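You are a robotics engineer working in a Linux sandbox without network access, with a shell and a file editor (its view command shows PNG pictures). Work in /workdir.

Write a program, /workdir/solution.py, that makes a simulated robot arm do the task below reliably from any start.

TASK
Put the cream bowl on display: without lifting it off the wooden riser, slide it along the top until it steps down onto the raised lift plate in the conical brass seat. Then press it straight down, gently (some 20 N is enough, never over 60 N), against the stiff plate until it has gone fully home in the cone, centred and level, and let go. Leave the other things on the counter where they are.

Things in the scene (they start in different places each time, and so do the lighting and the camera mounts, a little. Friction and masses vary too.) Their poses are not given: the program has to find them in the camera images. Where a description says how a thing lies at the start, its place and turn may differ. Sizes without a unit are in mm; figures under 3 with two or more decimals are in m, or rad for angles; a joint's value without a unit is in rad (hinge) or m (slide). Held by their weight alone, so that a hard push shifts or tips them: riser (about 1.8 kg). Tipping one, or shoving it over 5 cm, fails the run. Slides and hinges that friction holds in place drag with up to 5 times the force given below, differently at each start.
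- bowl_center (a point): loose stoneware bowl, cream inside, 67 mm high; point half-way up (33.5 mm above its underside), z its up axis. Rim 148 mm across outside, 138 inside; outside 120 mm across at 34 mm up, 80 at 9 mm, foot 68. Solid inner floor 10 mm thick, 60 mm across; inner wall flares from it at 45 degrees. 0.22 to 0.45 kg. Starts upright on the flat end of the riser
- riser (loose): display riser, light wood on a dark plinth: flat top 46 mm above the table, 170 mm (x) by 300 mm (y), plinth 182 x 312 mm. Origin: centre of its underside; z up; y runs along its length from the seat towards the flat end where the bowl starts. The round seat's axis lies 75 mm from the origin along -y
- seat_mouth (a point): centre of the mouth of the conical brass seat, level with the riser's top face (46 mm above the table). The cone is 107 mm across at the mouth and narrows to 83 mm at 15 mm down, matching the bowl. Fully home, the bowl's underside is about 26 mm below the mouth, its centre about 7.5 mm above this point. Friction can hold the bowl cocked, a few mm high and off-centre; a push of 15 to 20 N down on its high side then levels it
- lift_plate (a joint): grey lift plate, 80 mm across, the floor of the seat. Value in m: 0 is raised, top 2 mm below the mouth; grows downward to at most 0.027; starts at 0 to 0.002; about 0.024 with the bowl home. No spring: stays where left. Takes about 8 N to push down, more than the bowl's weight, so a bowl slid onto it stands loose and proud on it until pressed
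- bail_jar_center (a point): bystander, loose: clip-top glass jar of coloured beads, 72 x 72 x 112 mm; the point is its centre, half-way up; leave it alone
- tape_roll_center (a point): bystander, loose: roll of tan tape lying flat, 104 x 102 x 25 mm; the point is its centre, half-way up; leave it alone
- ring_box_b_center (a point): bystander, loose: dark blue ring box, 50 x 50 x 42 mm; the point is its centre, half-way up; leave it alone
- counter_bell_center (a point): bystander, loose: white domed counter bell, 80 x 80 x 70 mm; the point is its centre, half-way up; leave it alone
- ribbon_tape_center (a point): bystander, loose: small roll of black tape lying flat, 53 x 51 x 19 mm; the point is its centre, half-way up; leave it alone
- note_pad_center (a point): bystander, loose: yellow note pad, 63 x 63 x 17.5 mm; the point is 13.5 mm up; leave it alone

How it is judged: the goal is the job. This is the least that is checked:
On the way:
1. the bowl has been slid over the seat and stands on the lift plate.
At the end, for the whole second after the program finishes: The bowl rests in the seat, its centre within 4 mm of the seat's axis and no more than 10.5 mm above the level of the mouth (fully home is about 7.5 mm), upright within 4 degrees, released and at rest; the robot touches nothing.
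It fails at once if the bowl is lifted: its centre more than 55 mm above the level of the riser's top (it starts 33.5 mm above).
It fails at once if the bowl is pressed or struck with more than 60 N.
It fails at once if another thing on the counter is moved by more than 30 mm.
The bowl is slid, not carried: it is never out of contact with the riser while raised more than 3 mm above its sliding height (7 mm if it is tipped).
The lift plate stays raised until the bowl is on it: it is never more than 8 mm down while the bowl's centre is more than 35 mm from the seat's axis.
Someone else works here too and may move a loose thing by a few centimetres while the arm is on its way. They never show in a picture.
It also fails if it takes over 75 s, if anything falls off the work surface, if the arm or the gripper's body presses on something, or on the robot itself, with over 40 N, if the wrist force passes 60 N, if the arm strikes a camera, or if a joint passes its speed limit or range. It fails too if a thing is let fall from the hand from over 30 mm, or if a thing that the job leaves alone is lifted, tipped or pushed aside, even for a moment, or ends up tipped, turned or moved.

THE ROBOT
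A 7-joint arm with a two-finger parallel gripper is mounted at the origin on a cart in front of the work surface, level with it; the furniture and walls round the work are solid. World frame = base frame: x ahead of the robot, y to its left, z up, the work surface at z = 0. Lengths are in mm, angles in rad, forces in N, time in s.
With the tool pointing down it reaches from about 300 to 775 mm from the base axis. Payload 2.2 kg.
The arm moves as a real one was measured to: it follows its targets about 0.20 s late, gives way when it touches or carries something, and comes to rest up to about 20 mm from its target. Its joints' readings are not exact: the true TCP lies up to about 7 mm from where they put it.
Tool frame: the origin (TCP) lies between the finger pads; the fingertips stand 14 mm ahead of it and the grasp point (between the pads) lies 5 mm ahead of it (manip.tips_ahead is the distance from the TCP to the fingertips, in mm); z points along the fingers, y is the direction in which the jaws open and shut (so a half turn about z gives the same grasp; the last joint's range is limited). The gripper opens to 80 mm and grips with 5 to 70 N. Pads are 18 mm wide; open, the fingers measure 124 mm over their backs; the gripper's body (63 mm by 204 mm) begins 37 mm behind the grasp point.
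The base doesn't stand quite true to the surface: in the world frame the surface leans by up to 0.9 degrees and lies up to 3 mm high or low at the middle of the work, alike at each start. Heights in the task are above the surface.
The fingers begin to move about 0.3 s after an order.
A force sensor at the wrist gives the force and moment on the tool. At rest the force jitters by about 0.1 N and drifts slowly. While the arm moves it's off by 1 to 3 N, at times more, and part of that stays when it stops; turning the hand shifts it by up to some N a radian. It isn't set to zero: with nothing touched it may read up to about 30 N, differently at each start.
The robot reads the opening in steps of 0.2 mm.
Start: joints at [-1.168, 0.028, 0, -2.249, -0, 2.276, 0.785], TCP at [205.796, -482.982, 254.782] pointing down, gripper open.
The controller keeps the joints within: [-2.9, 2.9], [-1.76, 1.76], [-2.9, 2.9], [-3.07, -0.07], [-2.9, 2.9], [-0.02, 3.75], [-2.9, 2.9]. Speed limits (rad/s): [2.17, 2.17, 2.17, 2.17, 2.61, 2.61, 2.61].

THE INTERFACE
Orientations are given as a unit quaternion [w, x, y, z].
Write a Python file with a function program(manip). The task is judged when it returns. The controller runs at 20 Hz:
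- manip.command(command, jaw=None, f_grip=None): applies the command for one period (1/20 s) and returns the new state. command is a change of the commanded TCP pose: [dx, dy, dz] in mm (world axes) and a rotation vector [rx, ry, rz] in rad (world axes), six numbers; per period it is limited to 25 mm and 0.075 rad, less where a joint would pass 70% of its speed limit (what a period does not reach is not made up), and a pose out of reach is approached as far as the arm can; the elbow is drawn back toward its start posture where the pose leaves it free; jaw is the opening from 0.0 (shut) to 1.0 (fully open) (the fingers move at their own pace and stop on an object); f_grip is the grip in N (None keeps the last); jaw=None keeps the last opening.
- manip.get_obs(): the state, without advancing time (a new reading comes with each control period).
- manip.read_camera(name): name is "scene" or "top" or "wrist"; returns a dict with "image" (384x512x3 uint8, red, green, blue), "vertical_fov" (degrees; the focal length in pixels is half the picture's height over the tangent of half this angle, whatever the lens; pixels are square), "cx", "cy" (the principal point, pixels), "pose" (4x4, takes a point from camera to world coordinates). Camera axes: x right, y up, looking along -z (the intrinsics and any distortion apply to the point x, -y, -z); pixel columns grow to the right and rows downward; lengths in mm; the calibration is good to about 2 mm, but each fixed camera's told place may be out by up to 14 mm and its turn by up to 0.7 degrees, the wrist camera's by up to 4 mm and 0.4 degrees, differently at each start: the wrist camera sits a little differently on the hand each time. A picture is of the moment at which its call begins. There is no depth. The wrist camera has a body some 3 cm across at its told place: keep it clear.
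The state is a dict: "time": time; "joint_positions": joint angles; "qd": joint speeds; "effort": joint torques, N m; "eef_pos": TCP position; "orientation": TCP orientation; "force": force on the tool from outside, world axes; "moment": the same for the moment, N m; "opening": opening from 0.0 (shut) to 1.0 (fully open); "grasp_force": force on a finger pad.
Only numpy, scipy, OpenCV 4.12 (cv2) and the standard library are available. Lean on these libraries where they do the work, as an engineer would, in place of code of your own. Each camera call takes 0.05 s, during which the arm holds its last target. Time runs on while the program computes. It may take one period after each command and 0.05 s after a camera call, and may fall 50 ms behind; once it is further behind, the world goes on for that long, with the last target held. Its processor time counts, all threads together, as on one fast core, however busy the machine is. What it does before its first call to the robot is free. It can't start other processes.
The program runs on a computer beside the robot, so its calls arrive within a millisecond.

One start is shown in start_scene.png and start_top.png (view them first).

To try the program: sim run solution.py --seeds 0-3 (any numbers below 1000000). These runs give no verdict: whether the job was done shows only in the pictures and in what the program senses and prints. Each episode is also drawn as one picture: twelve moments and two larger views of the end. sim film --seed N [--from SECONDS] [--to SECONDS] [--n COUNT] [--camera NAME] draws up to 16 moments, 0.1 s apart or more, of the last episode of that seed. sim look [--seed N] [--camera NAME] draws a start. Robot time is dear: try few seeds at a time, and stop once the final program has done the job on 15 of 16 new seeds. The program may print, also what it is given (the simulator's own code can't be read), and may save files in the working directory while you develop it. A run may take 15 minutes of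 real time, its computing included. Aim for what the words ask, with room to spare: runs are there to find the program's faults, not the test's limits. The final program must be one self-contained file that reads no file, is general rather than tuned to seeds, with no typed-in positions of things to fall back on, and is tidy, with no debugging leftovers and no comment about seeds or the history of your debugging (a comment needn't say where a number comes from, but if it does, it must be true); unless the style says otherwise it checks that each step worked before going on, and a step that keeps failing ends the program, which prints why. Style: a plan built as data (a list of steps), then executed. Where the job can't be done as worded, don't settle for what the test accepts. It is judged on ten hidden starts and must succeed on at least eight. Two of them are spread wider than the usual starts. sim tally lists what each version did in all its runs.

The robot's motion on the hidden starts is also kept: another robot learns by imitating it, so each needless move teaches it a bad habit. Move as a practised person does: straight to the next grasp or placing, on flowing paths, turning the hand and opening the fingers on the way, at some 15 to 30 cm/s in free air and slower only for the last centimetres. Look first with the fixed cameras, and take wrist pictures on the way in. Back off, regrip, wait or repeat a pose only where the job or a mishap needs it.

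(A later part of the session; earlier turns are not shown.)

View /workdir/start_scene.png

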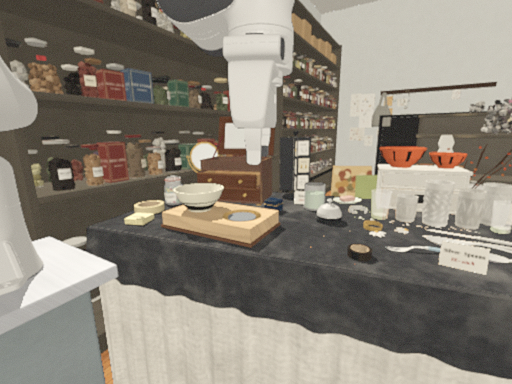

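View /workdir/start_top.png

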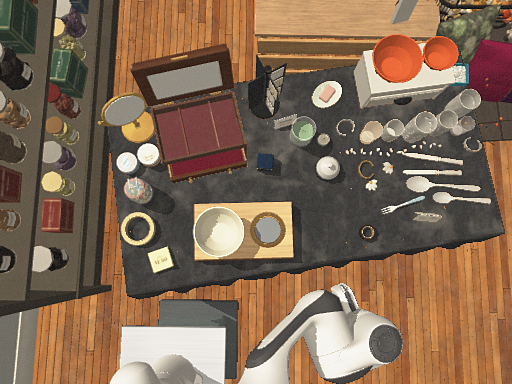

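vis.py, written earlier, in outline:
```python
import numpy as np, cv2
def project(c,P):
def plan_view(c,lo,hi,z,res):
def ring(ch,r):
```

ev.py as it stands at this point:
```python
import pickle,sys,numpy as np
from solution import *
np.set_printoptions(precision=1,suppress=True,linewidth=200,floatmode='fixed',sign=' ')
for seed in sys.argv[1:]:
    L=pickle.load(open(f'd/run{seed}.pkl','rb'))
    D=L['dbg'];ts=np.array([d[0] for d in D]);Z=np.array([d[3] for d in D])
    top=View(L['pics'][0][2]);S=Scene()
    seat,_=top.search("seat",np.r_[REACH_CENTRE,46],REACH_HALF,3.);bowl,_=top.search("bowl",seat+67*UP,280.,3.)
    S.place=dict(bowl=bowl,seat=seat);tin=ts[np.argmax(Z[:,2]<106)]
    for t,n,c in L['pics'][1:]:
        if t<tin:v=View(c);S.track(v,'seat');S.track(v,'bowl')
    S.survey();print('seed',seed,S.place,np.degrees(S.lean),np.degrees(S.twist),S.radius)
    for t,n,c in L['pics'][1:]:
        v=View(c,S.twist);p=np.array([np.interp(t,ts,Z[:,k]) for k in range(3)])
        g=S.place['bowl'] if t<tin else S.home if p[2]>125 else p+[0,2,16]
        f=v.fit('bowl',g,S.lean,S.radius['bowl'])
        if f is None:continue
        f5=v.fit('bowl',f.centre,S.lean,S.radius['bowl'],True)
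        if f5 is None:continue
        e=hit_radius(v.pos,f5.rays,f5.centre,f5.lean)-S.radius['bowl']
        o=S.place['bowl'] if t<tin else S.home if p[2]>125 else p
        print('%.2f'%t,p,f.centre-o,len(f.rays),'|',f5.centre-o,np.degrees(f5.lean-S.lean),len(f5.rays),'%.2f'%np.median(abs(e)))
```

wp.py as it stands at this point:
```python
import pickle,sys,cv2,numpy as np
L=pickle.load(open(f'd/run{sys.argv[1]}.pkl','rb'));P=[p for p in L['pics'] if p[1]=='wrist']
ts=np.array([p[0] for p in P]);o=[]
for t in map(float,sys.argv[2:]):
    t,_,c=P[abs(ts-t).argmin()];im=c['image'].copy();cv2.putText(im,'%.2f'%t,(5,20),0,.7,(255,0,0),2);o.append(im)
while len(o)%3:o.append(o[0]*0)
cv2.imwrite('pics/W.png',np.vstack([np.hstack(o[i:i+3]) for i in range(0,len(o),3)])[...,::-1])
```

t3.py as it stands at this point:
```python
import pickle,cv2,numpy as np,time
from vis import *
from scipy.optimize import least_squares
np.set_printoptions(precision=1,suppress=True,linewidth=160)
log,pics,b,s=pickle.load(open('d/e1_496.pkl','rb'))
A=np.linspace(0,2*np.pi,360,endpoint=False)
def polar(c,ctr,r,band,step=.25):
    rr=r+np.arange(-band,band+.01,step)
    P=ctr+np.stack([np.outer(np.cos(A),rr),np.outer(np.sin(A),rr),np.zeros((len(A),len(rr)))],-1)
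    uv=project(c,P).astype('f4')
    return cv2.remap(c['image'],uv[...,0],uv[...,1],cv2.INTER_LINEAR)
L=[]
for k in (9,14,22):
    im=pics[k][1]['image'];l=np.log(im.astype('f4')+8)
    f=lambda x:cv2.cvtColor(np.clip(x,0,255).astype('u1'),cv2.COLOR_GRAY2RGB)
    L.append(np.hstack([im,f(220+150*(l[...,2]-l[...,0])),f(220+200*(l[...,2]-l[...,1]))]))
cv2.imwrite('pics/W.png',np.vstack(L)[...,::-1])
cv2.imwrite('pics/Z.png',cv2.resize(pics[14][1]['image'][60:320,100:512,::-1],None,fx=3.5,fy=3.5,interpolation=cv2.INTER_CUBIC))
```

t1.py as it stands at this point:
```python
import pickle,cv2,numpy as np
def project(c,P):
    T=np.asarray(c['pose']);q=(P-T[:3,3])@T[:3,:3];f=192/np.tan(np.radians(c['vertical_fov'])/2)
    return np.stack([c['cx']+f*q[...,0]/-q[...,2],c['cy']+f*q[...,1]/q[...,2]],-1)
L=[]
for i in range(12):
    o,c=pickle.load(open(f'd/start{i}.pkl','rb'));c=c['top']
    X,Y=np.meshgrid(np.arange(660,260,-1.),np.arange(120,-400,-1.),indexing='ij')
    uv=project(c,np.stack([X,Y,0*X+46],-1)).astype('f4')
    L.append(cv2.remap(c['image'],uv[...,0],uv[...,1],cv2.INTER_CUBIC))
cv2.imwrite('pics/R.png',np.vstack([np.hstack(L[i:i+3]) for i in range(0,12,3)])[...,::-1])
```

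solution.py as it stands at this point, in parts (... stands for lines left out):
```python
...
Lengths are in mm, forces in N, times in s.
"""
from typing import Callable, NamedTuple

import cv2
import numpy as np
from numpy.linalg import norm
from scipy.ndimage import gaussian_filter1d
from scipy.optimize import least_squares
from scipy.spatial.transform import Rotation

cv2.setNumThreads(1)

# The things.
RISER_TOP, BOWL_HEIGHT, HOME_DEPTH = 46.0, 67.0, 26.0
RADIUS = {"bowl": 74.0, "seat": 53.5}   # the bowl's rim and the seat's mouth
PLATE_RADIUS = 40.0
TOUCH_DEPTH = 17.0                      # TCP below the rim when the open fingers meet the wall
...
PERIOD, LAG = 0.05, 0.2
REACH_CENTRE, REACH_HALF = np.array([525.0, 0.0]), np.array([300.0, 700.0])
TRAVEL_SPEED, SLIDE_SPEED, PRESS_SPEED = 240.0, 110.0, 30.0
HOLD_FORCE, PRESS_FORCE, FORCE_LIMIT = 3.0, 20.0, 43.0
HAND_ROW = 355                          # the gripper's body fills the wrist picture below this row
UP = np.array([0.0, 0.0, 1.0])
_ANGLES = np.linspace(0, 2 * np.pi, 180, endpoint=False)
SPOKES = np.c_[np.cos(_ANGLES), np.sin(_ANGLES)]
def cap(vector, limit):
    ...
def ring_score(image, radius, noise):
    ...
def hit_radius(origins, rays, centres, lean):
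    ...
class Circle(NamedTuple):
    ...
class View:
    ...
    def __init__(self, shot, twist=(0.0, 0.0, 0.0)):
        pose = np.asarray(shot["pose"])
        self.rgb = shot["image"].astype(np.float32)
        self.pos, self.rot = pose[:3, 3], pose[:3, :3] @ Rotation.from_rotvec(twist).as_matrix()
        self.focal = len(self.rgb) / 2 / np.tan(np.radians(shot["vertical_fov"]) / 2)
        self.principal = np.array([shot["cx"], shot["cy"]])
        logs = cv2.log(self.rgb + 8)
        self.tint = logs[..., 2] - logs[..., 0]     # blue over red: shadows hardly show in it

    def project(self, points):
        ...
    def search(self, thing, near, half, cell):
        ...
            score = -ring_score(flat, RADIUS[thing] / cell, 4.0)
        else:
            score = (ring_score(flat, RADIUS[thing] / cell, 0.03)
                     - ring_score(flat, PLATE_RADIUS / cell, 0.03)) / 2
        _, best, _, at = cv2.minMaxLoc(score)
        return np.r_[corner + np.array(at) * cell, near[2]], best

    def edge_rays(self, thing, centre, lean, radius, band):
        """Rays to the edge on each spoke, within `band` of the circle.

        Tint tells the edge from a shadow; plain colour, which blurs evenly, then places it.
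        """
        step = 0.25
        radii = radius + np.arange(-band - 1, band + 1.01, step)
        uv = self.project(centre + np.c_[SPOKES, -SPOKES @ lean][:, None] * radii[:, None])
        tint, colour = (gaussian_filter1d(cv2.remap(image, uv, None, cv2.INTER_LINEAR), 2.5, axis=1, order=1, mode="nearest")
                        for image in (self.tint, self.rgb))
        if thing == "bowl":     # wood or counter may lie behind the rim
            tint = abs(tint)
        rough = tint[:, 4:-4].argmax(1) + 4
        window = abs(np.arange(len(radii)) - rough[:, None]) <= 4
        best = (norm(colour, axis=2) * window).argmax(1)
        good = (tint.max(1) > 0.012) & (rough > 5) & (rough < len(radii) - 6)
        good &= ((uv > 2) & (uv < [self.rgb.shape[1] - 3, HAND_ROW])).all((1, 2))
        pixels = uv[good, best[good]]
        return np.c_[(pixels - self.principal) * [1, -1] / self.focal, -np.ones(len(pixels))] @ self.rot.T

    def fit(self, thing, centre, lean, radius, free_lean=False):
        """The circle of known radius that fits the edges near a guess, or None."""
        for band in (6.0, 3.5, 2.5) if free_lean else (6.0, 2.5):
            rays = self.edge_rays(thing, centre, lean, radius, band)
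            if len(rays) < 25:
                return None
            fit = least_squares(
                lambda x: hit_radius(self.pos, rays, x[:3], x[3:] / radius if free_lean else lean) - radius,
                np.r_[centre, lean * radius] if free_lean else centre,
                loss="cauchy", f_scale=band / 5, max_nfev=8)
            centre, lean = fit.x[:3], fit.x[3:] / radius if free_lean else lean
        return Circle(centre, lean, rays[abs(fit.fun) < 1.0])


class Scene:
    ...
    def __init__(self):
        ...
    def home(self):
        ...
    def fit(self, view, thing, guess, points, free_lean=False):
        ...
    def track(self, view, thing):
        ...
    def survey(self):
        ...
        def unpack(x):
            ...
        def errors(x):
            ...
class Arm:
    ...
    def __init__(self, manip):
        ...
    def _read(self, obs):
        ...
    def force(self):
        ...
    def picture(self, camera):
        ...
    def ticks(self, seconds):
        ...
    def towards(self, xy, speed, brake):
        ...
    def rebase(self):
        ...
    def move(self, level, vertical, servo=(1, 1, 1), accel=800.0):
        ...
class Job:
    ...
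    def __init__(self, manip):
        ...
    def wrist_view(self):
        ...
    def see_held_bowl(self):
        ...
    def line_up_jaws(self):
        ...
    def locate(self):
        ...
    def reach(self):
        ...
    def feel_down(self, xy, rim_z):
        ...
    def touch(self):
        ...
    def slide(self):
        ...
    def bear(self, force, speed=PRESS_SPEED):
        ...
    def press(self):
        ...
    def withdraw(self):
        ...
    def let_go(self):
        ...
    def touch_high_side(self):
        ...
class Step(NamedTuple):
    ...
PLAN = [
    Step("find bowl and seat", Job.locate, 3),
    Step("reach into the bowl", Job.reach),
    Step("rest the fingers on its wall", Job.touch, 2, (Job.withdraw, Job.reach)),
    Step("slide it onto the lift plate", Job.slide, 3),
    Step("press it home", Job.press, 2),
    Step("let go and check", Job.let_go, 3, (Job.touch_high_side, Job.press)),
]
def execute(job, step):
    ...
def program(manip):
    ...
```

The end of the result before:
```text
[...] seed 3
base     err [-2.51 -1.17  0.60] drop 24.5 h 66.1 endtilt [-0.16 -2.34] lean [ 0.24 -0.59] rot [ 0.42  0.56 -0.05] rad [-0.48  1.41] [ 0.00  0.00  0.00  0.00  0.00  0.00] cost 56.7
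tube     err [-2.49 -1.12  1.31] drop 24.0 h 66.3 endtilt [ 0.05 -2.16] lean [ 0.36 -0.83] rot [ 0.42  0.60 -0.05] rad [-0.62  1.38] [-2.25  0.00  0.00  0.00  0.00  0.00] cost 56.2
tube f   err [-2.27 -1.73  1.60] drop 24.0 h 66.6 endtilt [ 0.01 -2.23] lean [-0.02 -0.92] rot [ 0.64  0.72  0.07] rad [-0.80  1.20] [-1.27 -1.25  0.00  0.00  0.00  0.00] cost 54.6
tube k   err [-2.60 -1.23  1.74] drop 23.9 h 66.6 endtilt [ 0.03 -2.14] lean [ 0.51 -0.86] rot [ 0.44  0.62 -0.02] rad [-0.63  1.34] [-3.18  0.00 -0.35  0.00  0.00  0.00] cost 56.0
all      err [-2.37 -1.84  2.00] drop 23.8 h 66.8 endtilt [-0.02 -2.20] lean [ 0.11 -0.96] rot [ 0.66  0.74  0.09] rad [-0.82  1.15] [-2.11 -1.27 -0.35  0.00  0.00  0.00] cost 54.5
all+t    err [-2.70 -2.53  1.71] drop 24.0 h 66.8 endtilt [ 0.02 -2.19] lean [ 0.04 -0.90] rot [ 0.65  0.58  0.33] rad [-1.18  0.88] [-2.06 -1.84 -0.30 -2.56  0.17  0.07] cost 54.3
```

```bash
cd /workdir; cat > pol.py <<'E'
import pickle,sys,numpy as np
from solution import *
O=[];I=[]
for seed,h in (('0',[458,-273,87]),('1',[558,-385,88]),('2',[515,-399,88]),('3',[533,-437,88])):
  L=pickle.load(open(f'd/run{seed}.pkl','rb'));v=View(L['pics'][-1][2])
  f=v.fit('bowl',v.search('bowl',np.array(h,float),110,2.)[0],np.zeros(2),74,True)
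  A=np.linspace(0,2*np.pi,1400);S=np.c_[np.cos(A),np.sin(A)]
  uv=v.project(f.centre+np.c_[S,-S@f.lean][None]*np.arange(66,80,.125)[:,None,None])
  a=cv2.remap(v.rgb,uv,None,1);t=np.repeat(220+170*cv2.remap(v.tint,uv,None,1)[...,None],3,2)
  a[64,::20]=t[64,::20]=[255,0,0];O+=[a,t];I.append(v.rgb[60:384,0:400])
cv2.imwrite('pics/W.png',np.clip(np.vstack(O),0,255).astype('u1')[...,::-1])
cv2.imwrite('pics/Z.png',cv2.resize(np.vstack([np.hstack(I[:2]),np.hstack(I[2:])]).astype('u1')[...,::-1],None,fx=2,fy=2,interpolation=0))
E
python3 pol.py
```

View /workdir/pics/W.png

View /workdir/pics/Z.png

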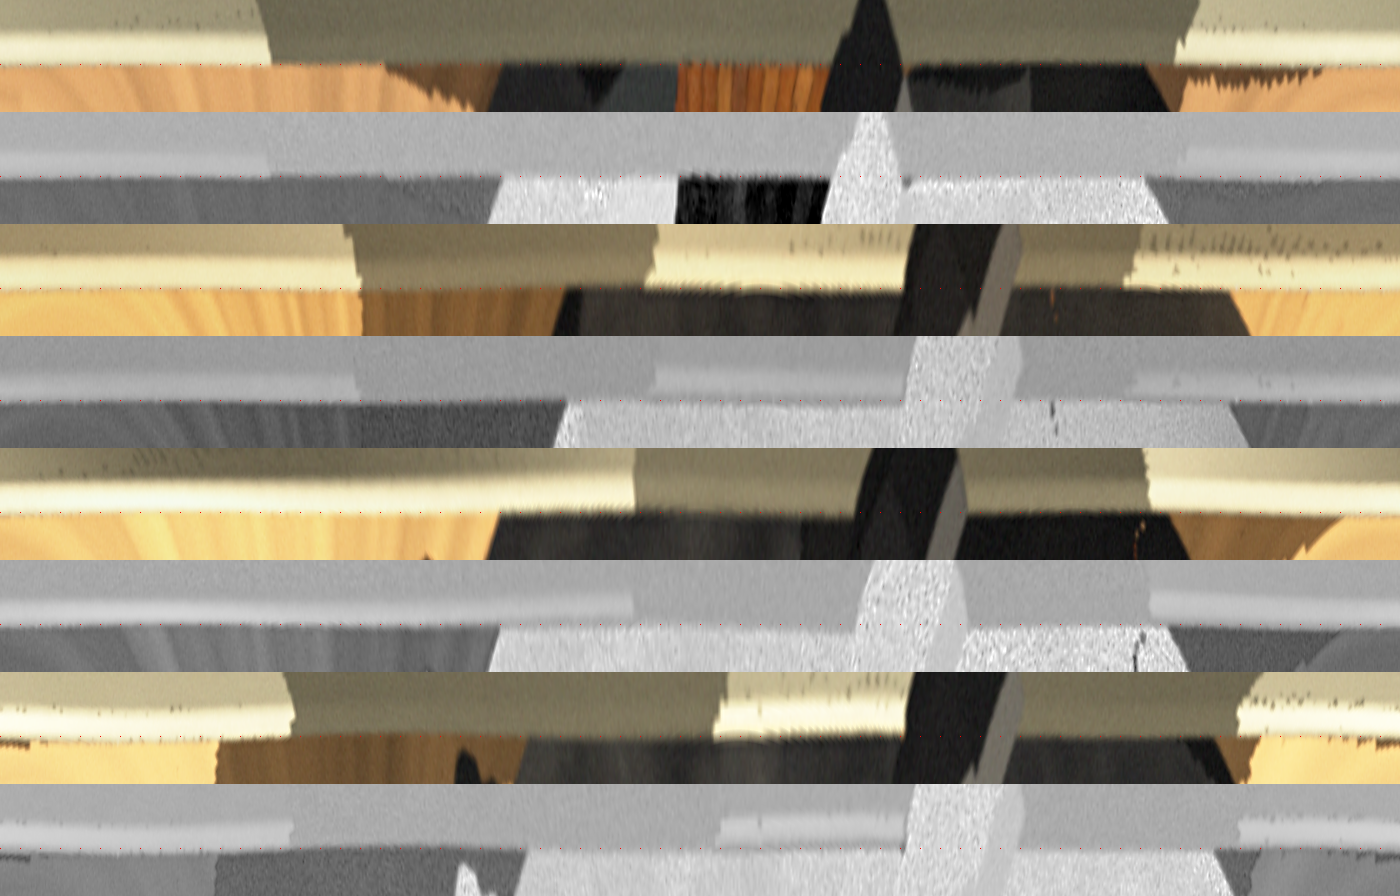

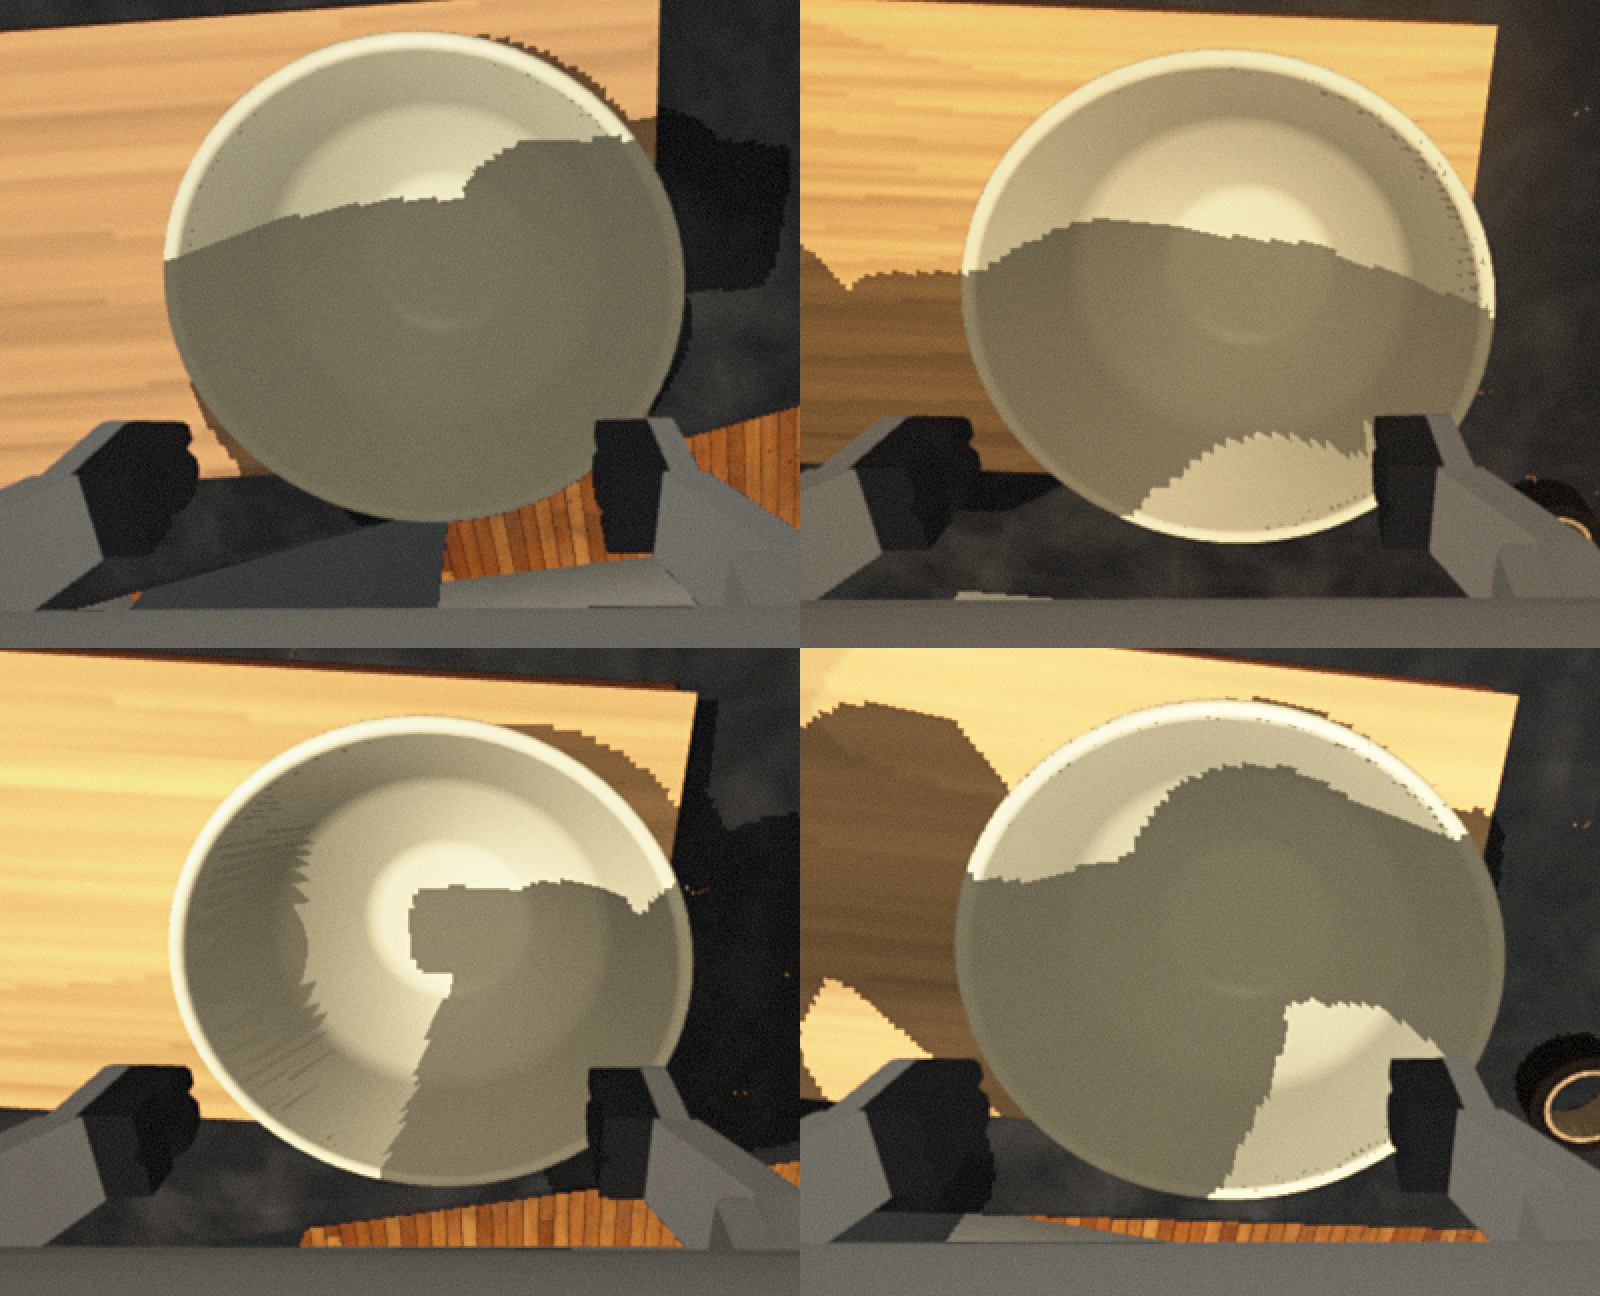

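```bash
cd /workdir; python3 - <<'E'
s=open('solution.py').read()
a=s.index("    def edge_rays");b=s.index("    def fit(self, thing, centre")
s=s[:a]+'''    def edge_rays(self, thing, centre, lean, radius, band):
        """Rays to the sharpest change of material on each spoke, within `band` of the circle."""
        radii = radius + np.arange(-band, band + 0.01, 0.25)
        spokes = np.c_[SPOKES, -SPOKES @ lean]
        uv = self.project(centre + spokes[:, None] * radii[:, None])
        shown = ((uv > 2) & (uv < [self.rgb.shape[1] - 3, HAND_ROW])).all((1, 2))
        if not shown.any():
            return np.empty((0, 3))
        uv = uv[shown]
        rise = cv2.remap(self.tint, uv, None, cv2.INTER_LINEAR)     # from brass to wood
        if thing == "bowl":     # from glaze to warmer wood or to darker counter, highlights ignored
            inside = self.project(centre + spokes[shown, None] * (radius - 14))
            glaze = np.percentile(cv2.remap(self.tint, inside, None, cv2.INTER_LINEAR), 40)
            shade = np.percentile(cv2.remap(self.light, inside, None, cv2.INTER_LINEAR), 15)
            light = cv2.remap(self.light, uv, None, cv2.INTER_LINEAR)
            rise = -np.minimum(rise, glaze) - 0.3 * np.minimum(light, shade)
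        slope = gaussian_filter(rise, (0.5, 2.5), order=(0, 1), mode="nearest")
        best = slope.argmax(1)
        good = (slope.max(1) > 0.01) & (best > 1) & (best < len(radii) - 2)
        pixels = uv[good, best[good]]
        return np.c_[(pixels - self.principal) * [1, -1] / self.focal, -np.ones(len(pixels))] @ self.rot.T

'''+s[b:]
s=s.replace("import gaussian_filter1d","import gaussian_filter").replace("        self.tint = logs","        self.light = logs[..., 1].copy()\n        self.tint = logs")
open('solution.py','w').write(s)
E
python3 bu.py 0 1 2 3; python3 ev.py 0 1 2 3
python3 - <<'E'
import pickle,cv2,numpy as np
from vis import project
L=[]
for i,b in enumerate(([496,-110],[520,-245],[532,-263],[508,-323])):
    o,c=pickle.load(open(f'd/start{i}.pkl','rb'));u,v=project(c['scene'],np.r_[b,90.]).astype(int)
    L.append(cv2.resize(c['scene']['image'][v-30:v+30,u-45:u+45,::-1],None,fx=8,fy=8,interpolation=cv2.INTER_CUBIC))
cv2.imwrite('pics/Z.png',np.vstack([np.hstack(L[:2]),np.hstack(L[2:])]))
E
```

View /workdir/pics/Z.png

```text
seed 0
base     err [-0.23  0.55 -0.72] drop 26.5 h 66.8 endtilt [ 1.96 -1.51] lean [ 1.11 -0.71] rot [-0.10  1.01 -0.97] rad [ 1.22  1.29] [ 0.00  0.00  0.00  0.00  0.00  0.00] cost 70.5
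tube     err [-0.08  0.36 -2.31] drop 28.0 h 66.6 endtilt [ 1.61 -1.65] lean [ 0.85 -0.15] rot [-0.08  0.94 -1.00] rad [ 1.30  1.26] [ 5.06  0.00  0.00  0.00  0.00  0.00] cost 66.0
tube f   err [ 0.29  0.09 -1.39] drop 27.1 h 66.8 endtilt [ 1.68 -1.44] lean [ 0.45 -0.35] rot [ 0.15  1.04 -0.97] rad [ 1.14  1.19] [ 5.29 -1.31  0.00  0.00  0.00  0.00] cost 60.6
tube k   err [-0.10  0.40 -1.36] drop 27.1 h 66.8 endtilt [ 1.70 -1.48] lean [ 0.95 -0.42] rot [-0.04  0.95 -0.97] rad [ 1.18  1.24] [ 3.47  0.00 -0.52  0.00  0.00  0.00] cost 64.4
all      err [ 0.30  0.14 -0.61] drop 26.5 h 66.9 endtilt [ 1.78 -1.30] lean [ 0.49 -0.57] rot [ 0.18  1.05 -0.94] rad [ 1.04  1.17] [ 4.08 -1.28 -0.45  0.00  0.00  0.00] cost 59.5
all+t    err [ 0.08  0.45 -0.50] drop 26.5 h 67.0 endtilt [ 1.77 -1.30] lean [ 0.55 -0.57] rot [ 0.16  1.02 -0.87] rad [ 1.11  1.25] [ 3.99 -1.07 -0.48  0.31  2.31  8.10] cost 58.9
seed 1
base     err [-1.68  0.98  1.75] drop 25.4 h 68.1 endtilt [ 1.12 -0.12] lean [ 1.34 -0.29] rot [ 0.04  0.36 -0.57] rad [-0.16  2.02] [ 0.00  0.00  0.00  0.00  0.00  0.00] cost 55.2
tube     err [-1.65  1.04  2.61] drop 24.7 h 68.3 endtilt [ 1.22  0.02] lean [ 1.60 -0.53] rot [ 0.01  0.46 -0.59] rad [-0.30  1.98] [-2.10  0.00  0.00  0.00  0.00  0.00] cost 54.6
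tube f   err [-1.65  1.05  2.61] drop 24.7 h 68.3 endtilt [ 1.22  0.02] lean [ 1.60 -0.53] rot [ 0.00  0.46 -0.59] rad [-0.30  1.98] [-2.11  0.01  0.00  0.00  0.00  0.00] cost 54.6
tube k   err [-1.47  1.25  1.95] drop 24.9 h 67.9 endtilt [ 1.35  0.06] lean [ 1.32 -0.57] rot [-0.02  0.45 -0.64] rad [-0.31  2.06] [-1.08  0.00  0.68  0.00  0.00  0.00] cost 54.2
all      err [-1.50  1.35  2.00] drop 25.0 h 67.9 endtilt [ 1.36  0.05] lean [ 1.36 -0.54] rot [-0.05  0.43 -0.65] rad [-0.30  2.10] [-1.20  0.13  0.69  0.00  0.00  0.00] cost 54.2
all+t    err [-2.54  1.16  1.30] drop 24.7 h 67.0 endtilt [ 1.29  0.04] lean [ 1.37 -0.62] rot [-0.18  0.44 -0.23] rad [-0.03  2.16] [ 0.43  0.37  0.90 -0.22  3.66  0.14] cost 53.8
seed 2
base     err [-0.84 -0.87  0.17] drop 24.4 h 65.7 endtilt [-0.42 -0.54] lean [-1.20 -0.40] rot [ 0.10  0.99 -0.39] rad [-0.05  0.57] [ 0.00  0.00  0.00  0.00  0.00  0.00] cost 67.8
tube     err [-0.86 -0.83  0.53] drop 24.3 h 65.9 endtilt [-0.33 -0.51] lean [-1.15 -0.49] rot [ 0.10  0.99 -0.38] rad [-0.11  0.57] [-1.08  0.00  0.00  0.00  0.00  0.00] cost 67.6
tube f   err [-0.58 -1.60  1.31] drop 24.6 h 67.0 endtilt [-0.49 -0.56] lean [-1.95 -0.38] rot [ 0.62  1.07 -0.21] rad [-0.25  0.43] [ 0.82 -2.55  0.00  0.00  0.00  0.00] cost 58.5
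tube k   err [-1.15 -1.10  2.20] drop 23.6 h 66.8 endtilt [-0.41 -0.45] lean [-0.64 -0.75] rot [ 0.16  1.10 -0.33] rad [-0.27  0.42] [-4.41  0.00 -1.12  0.00  0.00  0.00] cost 64.9
all      err [-0.78 -1.78  2.51] drop 24.1 h 67.7 endtilt [-0.56 -0.50] lean [-1.54 -0.58] rot [ 0.65  1.14 -0.18] rad [-0.36  0.31] [-1.64 -2.46 -0.89  0.00  0.00  0.00] cost 56.3
all+t    err [-0.78 -1.76  2.53] drop 24.1 h 67.7 endtilt [-0.56 -0.50] lean [-1.53 -0.58] rot [ 0.64  1.15 -0.18] rad [-0.35  0.32] [-1.62 -2.43 -0.89  0.07  0.20 -0.32] cost 56.3
seed 3
base     err [-2.31 -0.24  0.79] drop 23.7 h 65.5 endtilt [ 0.02 -1.44] lean [ 0.58 -0.85] rot [ 0.35  0.65 -0.25] rad [-0.03  1.05] [ 0.00  0.00  0.00  0.00  0.00  0.00] cost 52.0
tube     err [-2.33 -0.17  1.40] drop 22.9 h 65.3 endtilt [ 0.34 -1.15] lean [ 0.65 -1.24] rot [ 0.34  0.72 -0.23] rad [-0.12  1.01] [-2.64  0.00  0.00  0.00  0.00  0.00] cost 50.5
tube f   err [-2.15 -0.60  1.54] drop 22.8 h 65.4 endtilt [ 0.34 -1.17] lean [ 0.44 -1.33] rot [ 0.47  0.80 -0.18] rad [-0.24  0.86] [-2.31 -0.80  0.00  0.00  0.00  0.00] cost 49.6
tube k   err [-2.57 -0.39  2.01] drop 22.7 h 65.7 endtilt [ 0.23 -1.13] lean [ 0.90 -1.26] rot [ 0.38  0.75 -0.17] rad [-0.06  0.92] [-3.69  0.00 -0.83  0.00  0.00  0.00] cost 49.3
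all      err [-2.42 -0.91  2.26] drop 22.5 h 65.7 endtilt [ 0.17 -1.15] lean [ 0.70 -1.37] rot [ 0.55  0.86 -0.10] rad [-0.20  0.72] [-3.40 -0.95 -0.98  0.00  0.00  0.00] cost 48.1
all+t    err [-2.37 -1.24  2.12] drop 22.6 h 65.8 endtilt [ 0.20 -1.15] lean [ 0.62 -1.32] rot [ 0.58  0.79 -0.08] rad [-0.40  0.59] [-3.42 -1.29 -0.95 -0.99 -0.53 -0.01] cost 48.0
seed 0 {'bowl': array([ 487.4, -111.6,  114.2]), 'seat': array([ 460.4, -273.0,   45.1])} [ 0.2 -0.4] [ 0.3  1.0 -0.8] {'bowl': np.float64(74.81633621023866), 'seat': np.float64(54.82595863123678)}
1.40 [ 370.8 -271.8  258.2] [ 0.4 -1.5  1.7] 55 | [ 0.6  2.1 -0.8] [ 0.0 -6.1] 68 0.28
1.60 [ 395.2 -234.9  258.0] [ 0.4 -1.6  2.9] 95 | [ 0.4 -0.9  1.7] [ 0.2 -0.7] 95 0.10
1.80 [ 418.8 -195.5  256.6] [ 0.4 -0.8  1.3] 174 | [ 1.0 -0.9  1.7] [ 1.7  0.4] 180 0.21
2.00 [ 443.3 -153.5  244.3] [ 0.6 -0.4  0.8] 173 | [ 1.7 -0.3  0.5] [ 2.7  0.1] 180 0.19
2.20 [ 464.5 -121.1  223.6] [ 0.4 -0.1  0.3] 174 | [ 1.7 -0.6 -1.3] [ 3.2 -1.3] 180 0.22
2.40 [ 475.6 -110.5  199.7] [-0.1  0.1 -0.2] 176 | [ 1.1 -0.9 -1.6] [ 2.5 -1.9] 180 0.13
2.60 [ 480.5 -110.5  172.9] [-0.3  0.1 -0.1] 160 | [ 0.8 -0.5 -1.4] [ 1.9 -1.5] 169 0.16
2.80 [ 482.5 -111.8  142.6] [-0.0  0.4 -0.4] 119 | [ 0.4 -0.3 -1.1] [ 1.1 -1.3] 122 0.04
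3.00 [ 483.9 -112.3  117.8] [ 0.2  0.1 -1.6] 74 | [ 0.4 -0.3 -0.6] [ 1.5 -1.5] 74 0.02
3.65 [ 489.1 -113.5   97.1] [-1.7  1.9 15.4] 60 | [-1.8  1.5 17.5] [ 1.0 -2.0] 60 0.03
3.95 [ 489.0 -119.5   97.3] [-1.4  1.9 15.2] 60 | [-1.6  1.4 17.6] [ 1.2 -2.4] 60 0.11
4.25 [ 483.7 -150.6   97.0] [-1.5  2.0 15.5] 57 | [-1.6  1.4 17.2] [ 1.2 -2.0] 55 0.03
4.55 [ 477.8 -187.4   96.7] [-1.4  1.9 15.2] 58 | [-1.5  1.3 17.1] [ 0.9 -2.0] 58 0.03
4.85 [ 472.7 -221.6   96.5] [-1.2  2.0 15.2] 59 | [-1.3  1.5 17.0] [ 1.3 -1.9] 59 0.10
5.15 [ 466.2 -254.2   95.9] [-0.9  1.9 13.6] 62 | [-1.3  0.9 16.9] [ 1.3 -3.7] 61 0.05
5.45 [ 461.9 -276.0   94.9] [  0.2   2.6  12.0] 61 | [-0.7  0.8 17.5] [ 1.1 -6.2] 59 0.03
5.75 [ 461.7 -277.6   94.9] [  0.1   2.5  11.7] 62 | [-0.7  0.4 18.5] [ 1.7 -7.4] 59 0.06
6.05 [ 461.5 -277.7   94.9] [  0.1   2.5  11.7] 61 | [-0.8  0.7 18.0] [ 0.9 -6.7] 59 0.07
6.35 [ 461.3 -277.8   94.9] [-0.1  2.5 11.6] 61 | [-1.1  0.4 18.4] [ 0.9 -7.4] 59 0.05
6.65 [ 460.8 -277.8   95.1] [-0.4  2.4 11.6] 59 | [-1.3  0.9 17.3] [-0.3 -6.1] 59 0.04
6.95 [ 460.6 -277.7   95.1] [  0.6   2.3  11.7] 59 | [-0.5  0.4 18.2] [ 0.4 -7.0] 59 0.05
7.25 [ 460.4 -277.7   95.1] [  1.7   2.0  11.4] 59 | [ 0.5 -0.2 18.8] [ 0.7 -7.7] 60 0.04
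7.55 [ 459.0 -277.0   95.0] [  3.4   1.6  12.2] 60 | [ 2.1 -0.2 17.8] [-0.2 -6.1] 60 0.08
7.85 [ 458.2 -276.7   95.1] [  3.6   1.6  12.6] 59 | [  2.6   0.2  16.4] [-1.2 -4.5] 60 0.09
8.15 [ 457.7 -276.5   95.1] [  3.6   1.5  13.1] 54 | [ 2.4 -0.1 17.3] [-1.0 -5.2] 59 0.06
8.40 [ 456.5 -276.2   95.0] [  3.5   1.0  11.9] 56 | [ 2.2 -0.6 18.5] [-0.4 -6.6] 60 0.03
12.15 [ 454.9 -273.6  149.3] [-1.3  1.7  1.8] 132 | [-0.3 -0.2  0.0] [ 2.1 -3.4] 172 0.08
16.50 [ 455.0 -274.0  150.9] [-1.3  1.1  1.7] 156 | [-0.2  0.3 -0.1] [ 2.5 -1.8] 172 0.13
seed 1 {'bowl': array([ 526.0, -262.6,  114.9]), 'seat': array([ 558.2, -386.1,   45.0])} [ 1.4 -0.2] [-0.1  0.4 -0.6] {'bowl': np.float64(73.8223401278239), 'seat': np.float64(55.52933980077629)}
1.15 [ 369.7 -358.5  255.4] [ 0.4  0.2 -1.1] 67 | [ 0.8  1.4 -2.7] [-0.2 -1.2] 67 0.04
1.35 [ 402.2 -325.3  257.2] [-0.0  0.7 -1.5] 96 | [ 0.0  0.9 -2.8] [ 0.9 -0.6] 96 0.04
1.55 [ 436.8 -292.6  253.4] [-0.5  0.3 -0.9] 126 | [ 0.2  0.3 -0.1] [ 1.8  0.7] 124 0.11
1.75 [ 474.6 -270.1  238.6] [-0.2 -0.0  0.1] 157 | [ 3.0  0.8  0.4] [ 6.6  2.5] 156 0.19
1.95 [ 506.0 -257.5  214.1] [ 0.0  0.0 -0.1] 165 | [ 0.5 -2.1 -0.3] [ 0.9 -3.5] 168 0.15
2.15 [ 519.0 -256.9  189.3] [ 0.0 -0.1  0.1] 152 | [ 0.4 -1.2 -0.6] [ 1.1 -1.9] 155 0.22
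2.35 [ 523.1 -260.9  163.1] [ 0.1  0.2 -0.1] 146 | [ 0.5 -0.5 -1.0] [ 1.0 -1.2] 154 0.25
2.55 [ 524.5 -262.2  133.5] [ 0.4  0.3 -0.2] 90 | [ 0.6 -0.7 -1.1] [ 0.0 -1.9] 95 0.03
3.50 [ 528.2 -265.6   96.9] [-1.3  3.4 15.9] 48 | [-1.3  3.1 16.1] [-0.5 -0.7] 47 0.01
3.80 [ 529.8 -272.0   97.1] [-1.2  3.4 15.8] 45 | [-1.3  2.9 16.6] [-0.1 -1.1] 44 0.00
4.10 [ 538.2 -302.3   97.0] [-1.2  3.4 16.0] 46 | [-1.2  2.8 17.1] [ 0.2 -1.5] 45 0.01
4.40 [ 546.9 -337.6   96.8] [-1.0  3.4 15.5] 60 | [-1.1  2.7 17.3] [ 0.4 -2.0] 60 0.01
4.70 [ 555.5 -371.0   95.8] [-1.3  3.3 13.9] 59 | [-1.5  2.9 14.3] [-0.8 -1.2] 59 0.05
4.95 [ 561.7 -389.1   94.3] [-0.7  3.6 14.2] 60 | [-0.9  2.5 16.9] [ 0.6 -3.4] 60 0.03
9.25 [ 557.4 -384.6  145.5] [-1.6  1.0  2.9] 159 | [-1.2  1.0  2.1] [ 1.2 -0.2] 167 0.18
seed 2 {'bowl': array([ 517.8, -270.0,  114.3]), 'seat': array([ 515.6, -399.1,   47.4])} [-1.2 -0.5] [ 0.1  1.0 -0.4] {'bowl': np.float64(73.928064001051), 'seat': np.float64(54.11397537098554)}
1.15 [ 374.5 -365.3  255.1] [ 1.1 -0.0  0.4] 77 | [ 1.2  0.2  3.2] [-3.7 -1.8] 77 0.11
1.35 [ 410.0 -335.7  258.8] [ 0.2 -0.1  1.5] 115 | [ 0.2  1.0 -4.1] [ 0.2 -3.9] 130 0.20
1.55 [ 445.1 -305.3  247.8] [ 0.0 -0.2  0.6] 136 | [-0.8 -0.9 -2.0] [-1.3 -3.6] 143 0.22
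1.75 [ 479.7 -281.1  225.5] [ 0.0 -0.2 -0.0] 180 | [-1.0 -0.6  0.6] [-2.3 -0.7] 180 0.16
1.95 [ 504.1 -268.1  200.9] [ 0.1 -0.3  0.0] 180 | [-0.4 -0.2  0.9] [-1.5  0.2] 180 0.17
2.15 [ 513.3 -268.3  178.8] [ 0.1 -0.1 -0.1] 170 | [-0.3 -0.2  0.4] [-0.9 -0.0] 171 0.21
2.35 [ 515.1 -271.7  150.7] [-0.0  0.1 -0.3] 148 | [-0.2  0.0 -0.2] [-0.4 -0.1] 150 0.21
2.55 [ 516.0 -271.9  122.0] [-0.2  0.3 -0.3] 82 | [-0.1  0.1 -0.5] [ 0.5 -0.2] 82 0.04
3.40 [ 520.2 -272.3   97.3] [-3.0  1.8 15.9] 59 | [-2.9  1.9 16.1] [ 1.2  0.2] 60 0.01
3.70 [ 519.8 -280.0   97.3] [-3.0  1.8 16.2] 60 | [-2.7  1.9 16.8] [ 2.3  0.1] 60 0.00
4.00 [ 520.1 -311.0   97.2] [-2.9  1.8 16.2] 59 | [-2.7  1.9 15.9] [ 1.1  0.6] 59 0.00
4.30 [ 518.6 -348.5   97.0] [-2.9  1.8 15.9] 59 | [-2.6  1.9 16.8] [ 2.3 -0.2] 60 0.04
4.60 [ 518.3 -382.1   95.8] [-2.9  2.3 14.0] 58 | [-2.9  1.9 16.5] [ 1.9 -2.2] 60 0.02
4.85 [ 519.9 -399.6   95.5] [-2.8  2.2 14.1] 59 | [-3.0  1.6 16.5] [ 1.7 -2.3] 60 0.08
8.30 [ 517.2 -400.3  148.0] [-0.6 -0.5  0.2] 166 | [-0.8 -0.8  0.3] [-0.4 -0.5] 167 0.03
seed 3 {'bowl': array([ 509.6, -317.4,  114.8]), 'seat': array([ 534.5, -435.3,   47.1])} [ 0.6 -0.9] [ 0.4  0.7 -0.2] {'bowl': np.float64(73.96825164936847), 'seat': np.float64(54.533916868764415)}
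1.00 [ 352.7 -398.4  258.5] [-0.5 -1.5  3.6] 77 | [-0.6 -0.4 -0.9] [ 2.9  0.4] 79 0.08
1.20 [ 392.6 -375.6  258.7] [ 0.2 -0.3  0.6] 112 | [ 0.2 -1.7  4.7] [ 1.4  2.3] 107 0.16
1.40 [ 432.8 -351.3  250.1] [ 0.1 -0.3  0.5] 141 | [ 1.5 -0.0  2.3] [ 2.6  1.8] 145 0.14
1.60 [ 469.6 -327.8  232.0] [ 0.1 -0.0  0.0] 168 | [ 1.6 -1.1 -1.4] [ 3.4 -2.9] 170 0.21
1.80 [ 496.7 -314.1  208.0] [-0.1  0.0 -0.2] 179 | [-0.2 -0.9  0.1] [-0.4 -1.6] 178 0.24
2.00 [ 506.0 -313.7  183.0] [-0.2  0.1 -0.1] 157 | [-0.2 -0.6 -0.1] [-0.1 -1.1] 157 0.23
2.20 [ 507.4 -317.3  153.7] [-0.0  0.2 -0.4] 134 | [-0.1 -0.3 -0.4] [-0.2 -0.8] 133 0.24
2.40 [ 508.2 -318.1  125.0] [ 0.0  0.1 -0.0] 78 | [-0.0  0.4  0.2] [ 0.1  0.5] 78 0.09
3.35 [ 511.3 -319.8   97.0] [-1.2  1.4 18.0] 47 | [-1.3  1.3 17.3] [-1.5 -0.1] 47 0.02
3.65 [ 512.3 -327.6   97.0] [-1.3  1.4 18.3] 47 | [-1.3  1.6 16.1] [-2.5  1.1] 46 0.03
3.95 [ 518.9 -358.6   96.7] [-1.3  1.4 18.5] 51 | [-1.3  1.7 15.9] [-3.0  1.4] 50 0.05
4.25 [ 525.6 -393.6   96.3] [-1.3  1.4 18.4] 57 | [-1.2  1.4 18.2] [-0.2  0.1] 57 0.03
4.55 [ 532.9 -425.9   94.9] [-1.0  2.2 15.9] 58 | [-1.2  1.7 16.3] [-1.1 -1.6] 57 0.02
4.70 [ 536.6 -436.8   94.8] [-1.0  2.2 15.8] 58 | [-1.1  1.9 15.5] [-1.6 -0.8] 57 0.02
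8.95 [ 532.6 -433.8  147.3] [-2.4  0.5  1.2] 162 | [-2.4 -0.2  1.0] [-0.0 -1.3] 166 0.23
14.00 [ 531.1 -434.2  144.5] [-2.4  0.7  1.2] 155 | [-2.2 -0.2  0.9] [ 0.3 -1.6] 165 0.25
19.15 [ 531.8 -433.8  142.7] [-2.4  0.7  1.1] 156 | [-2.3 -0.2  0.9] [ 0.1 -1.5] 166 0.25
```

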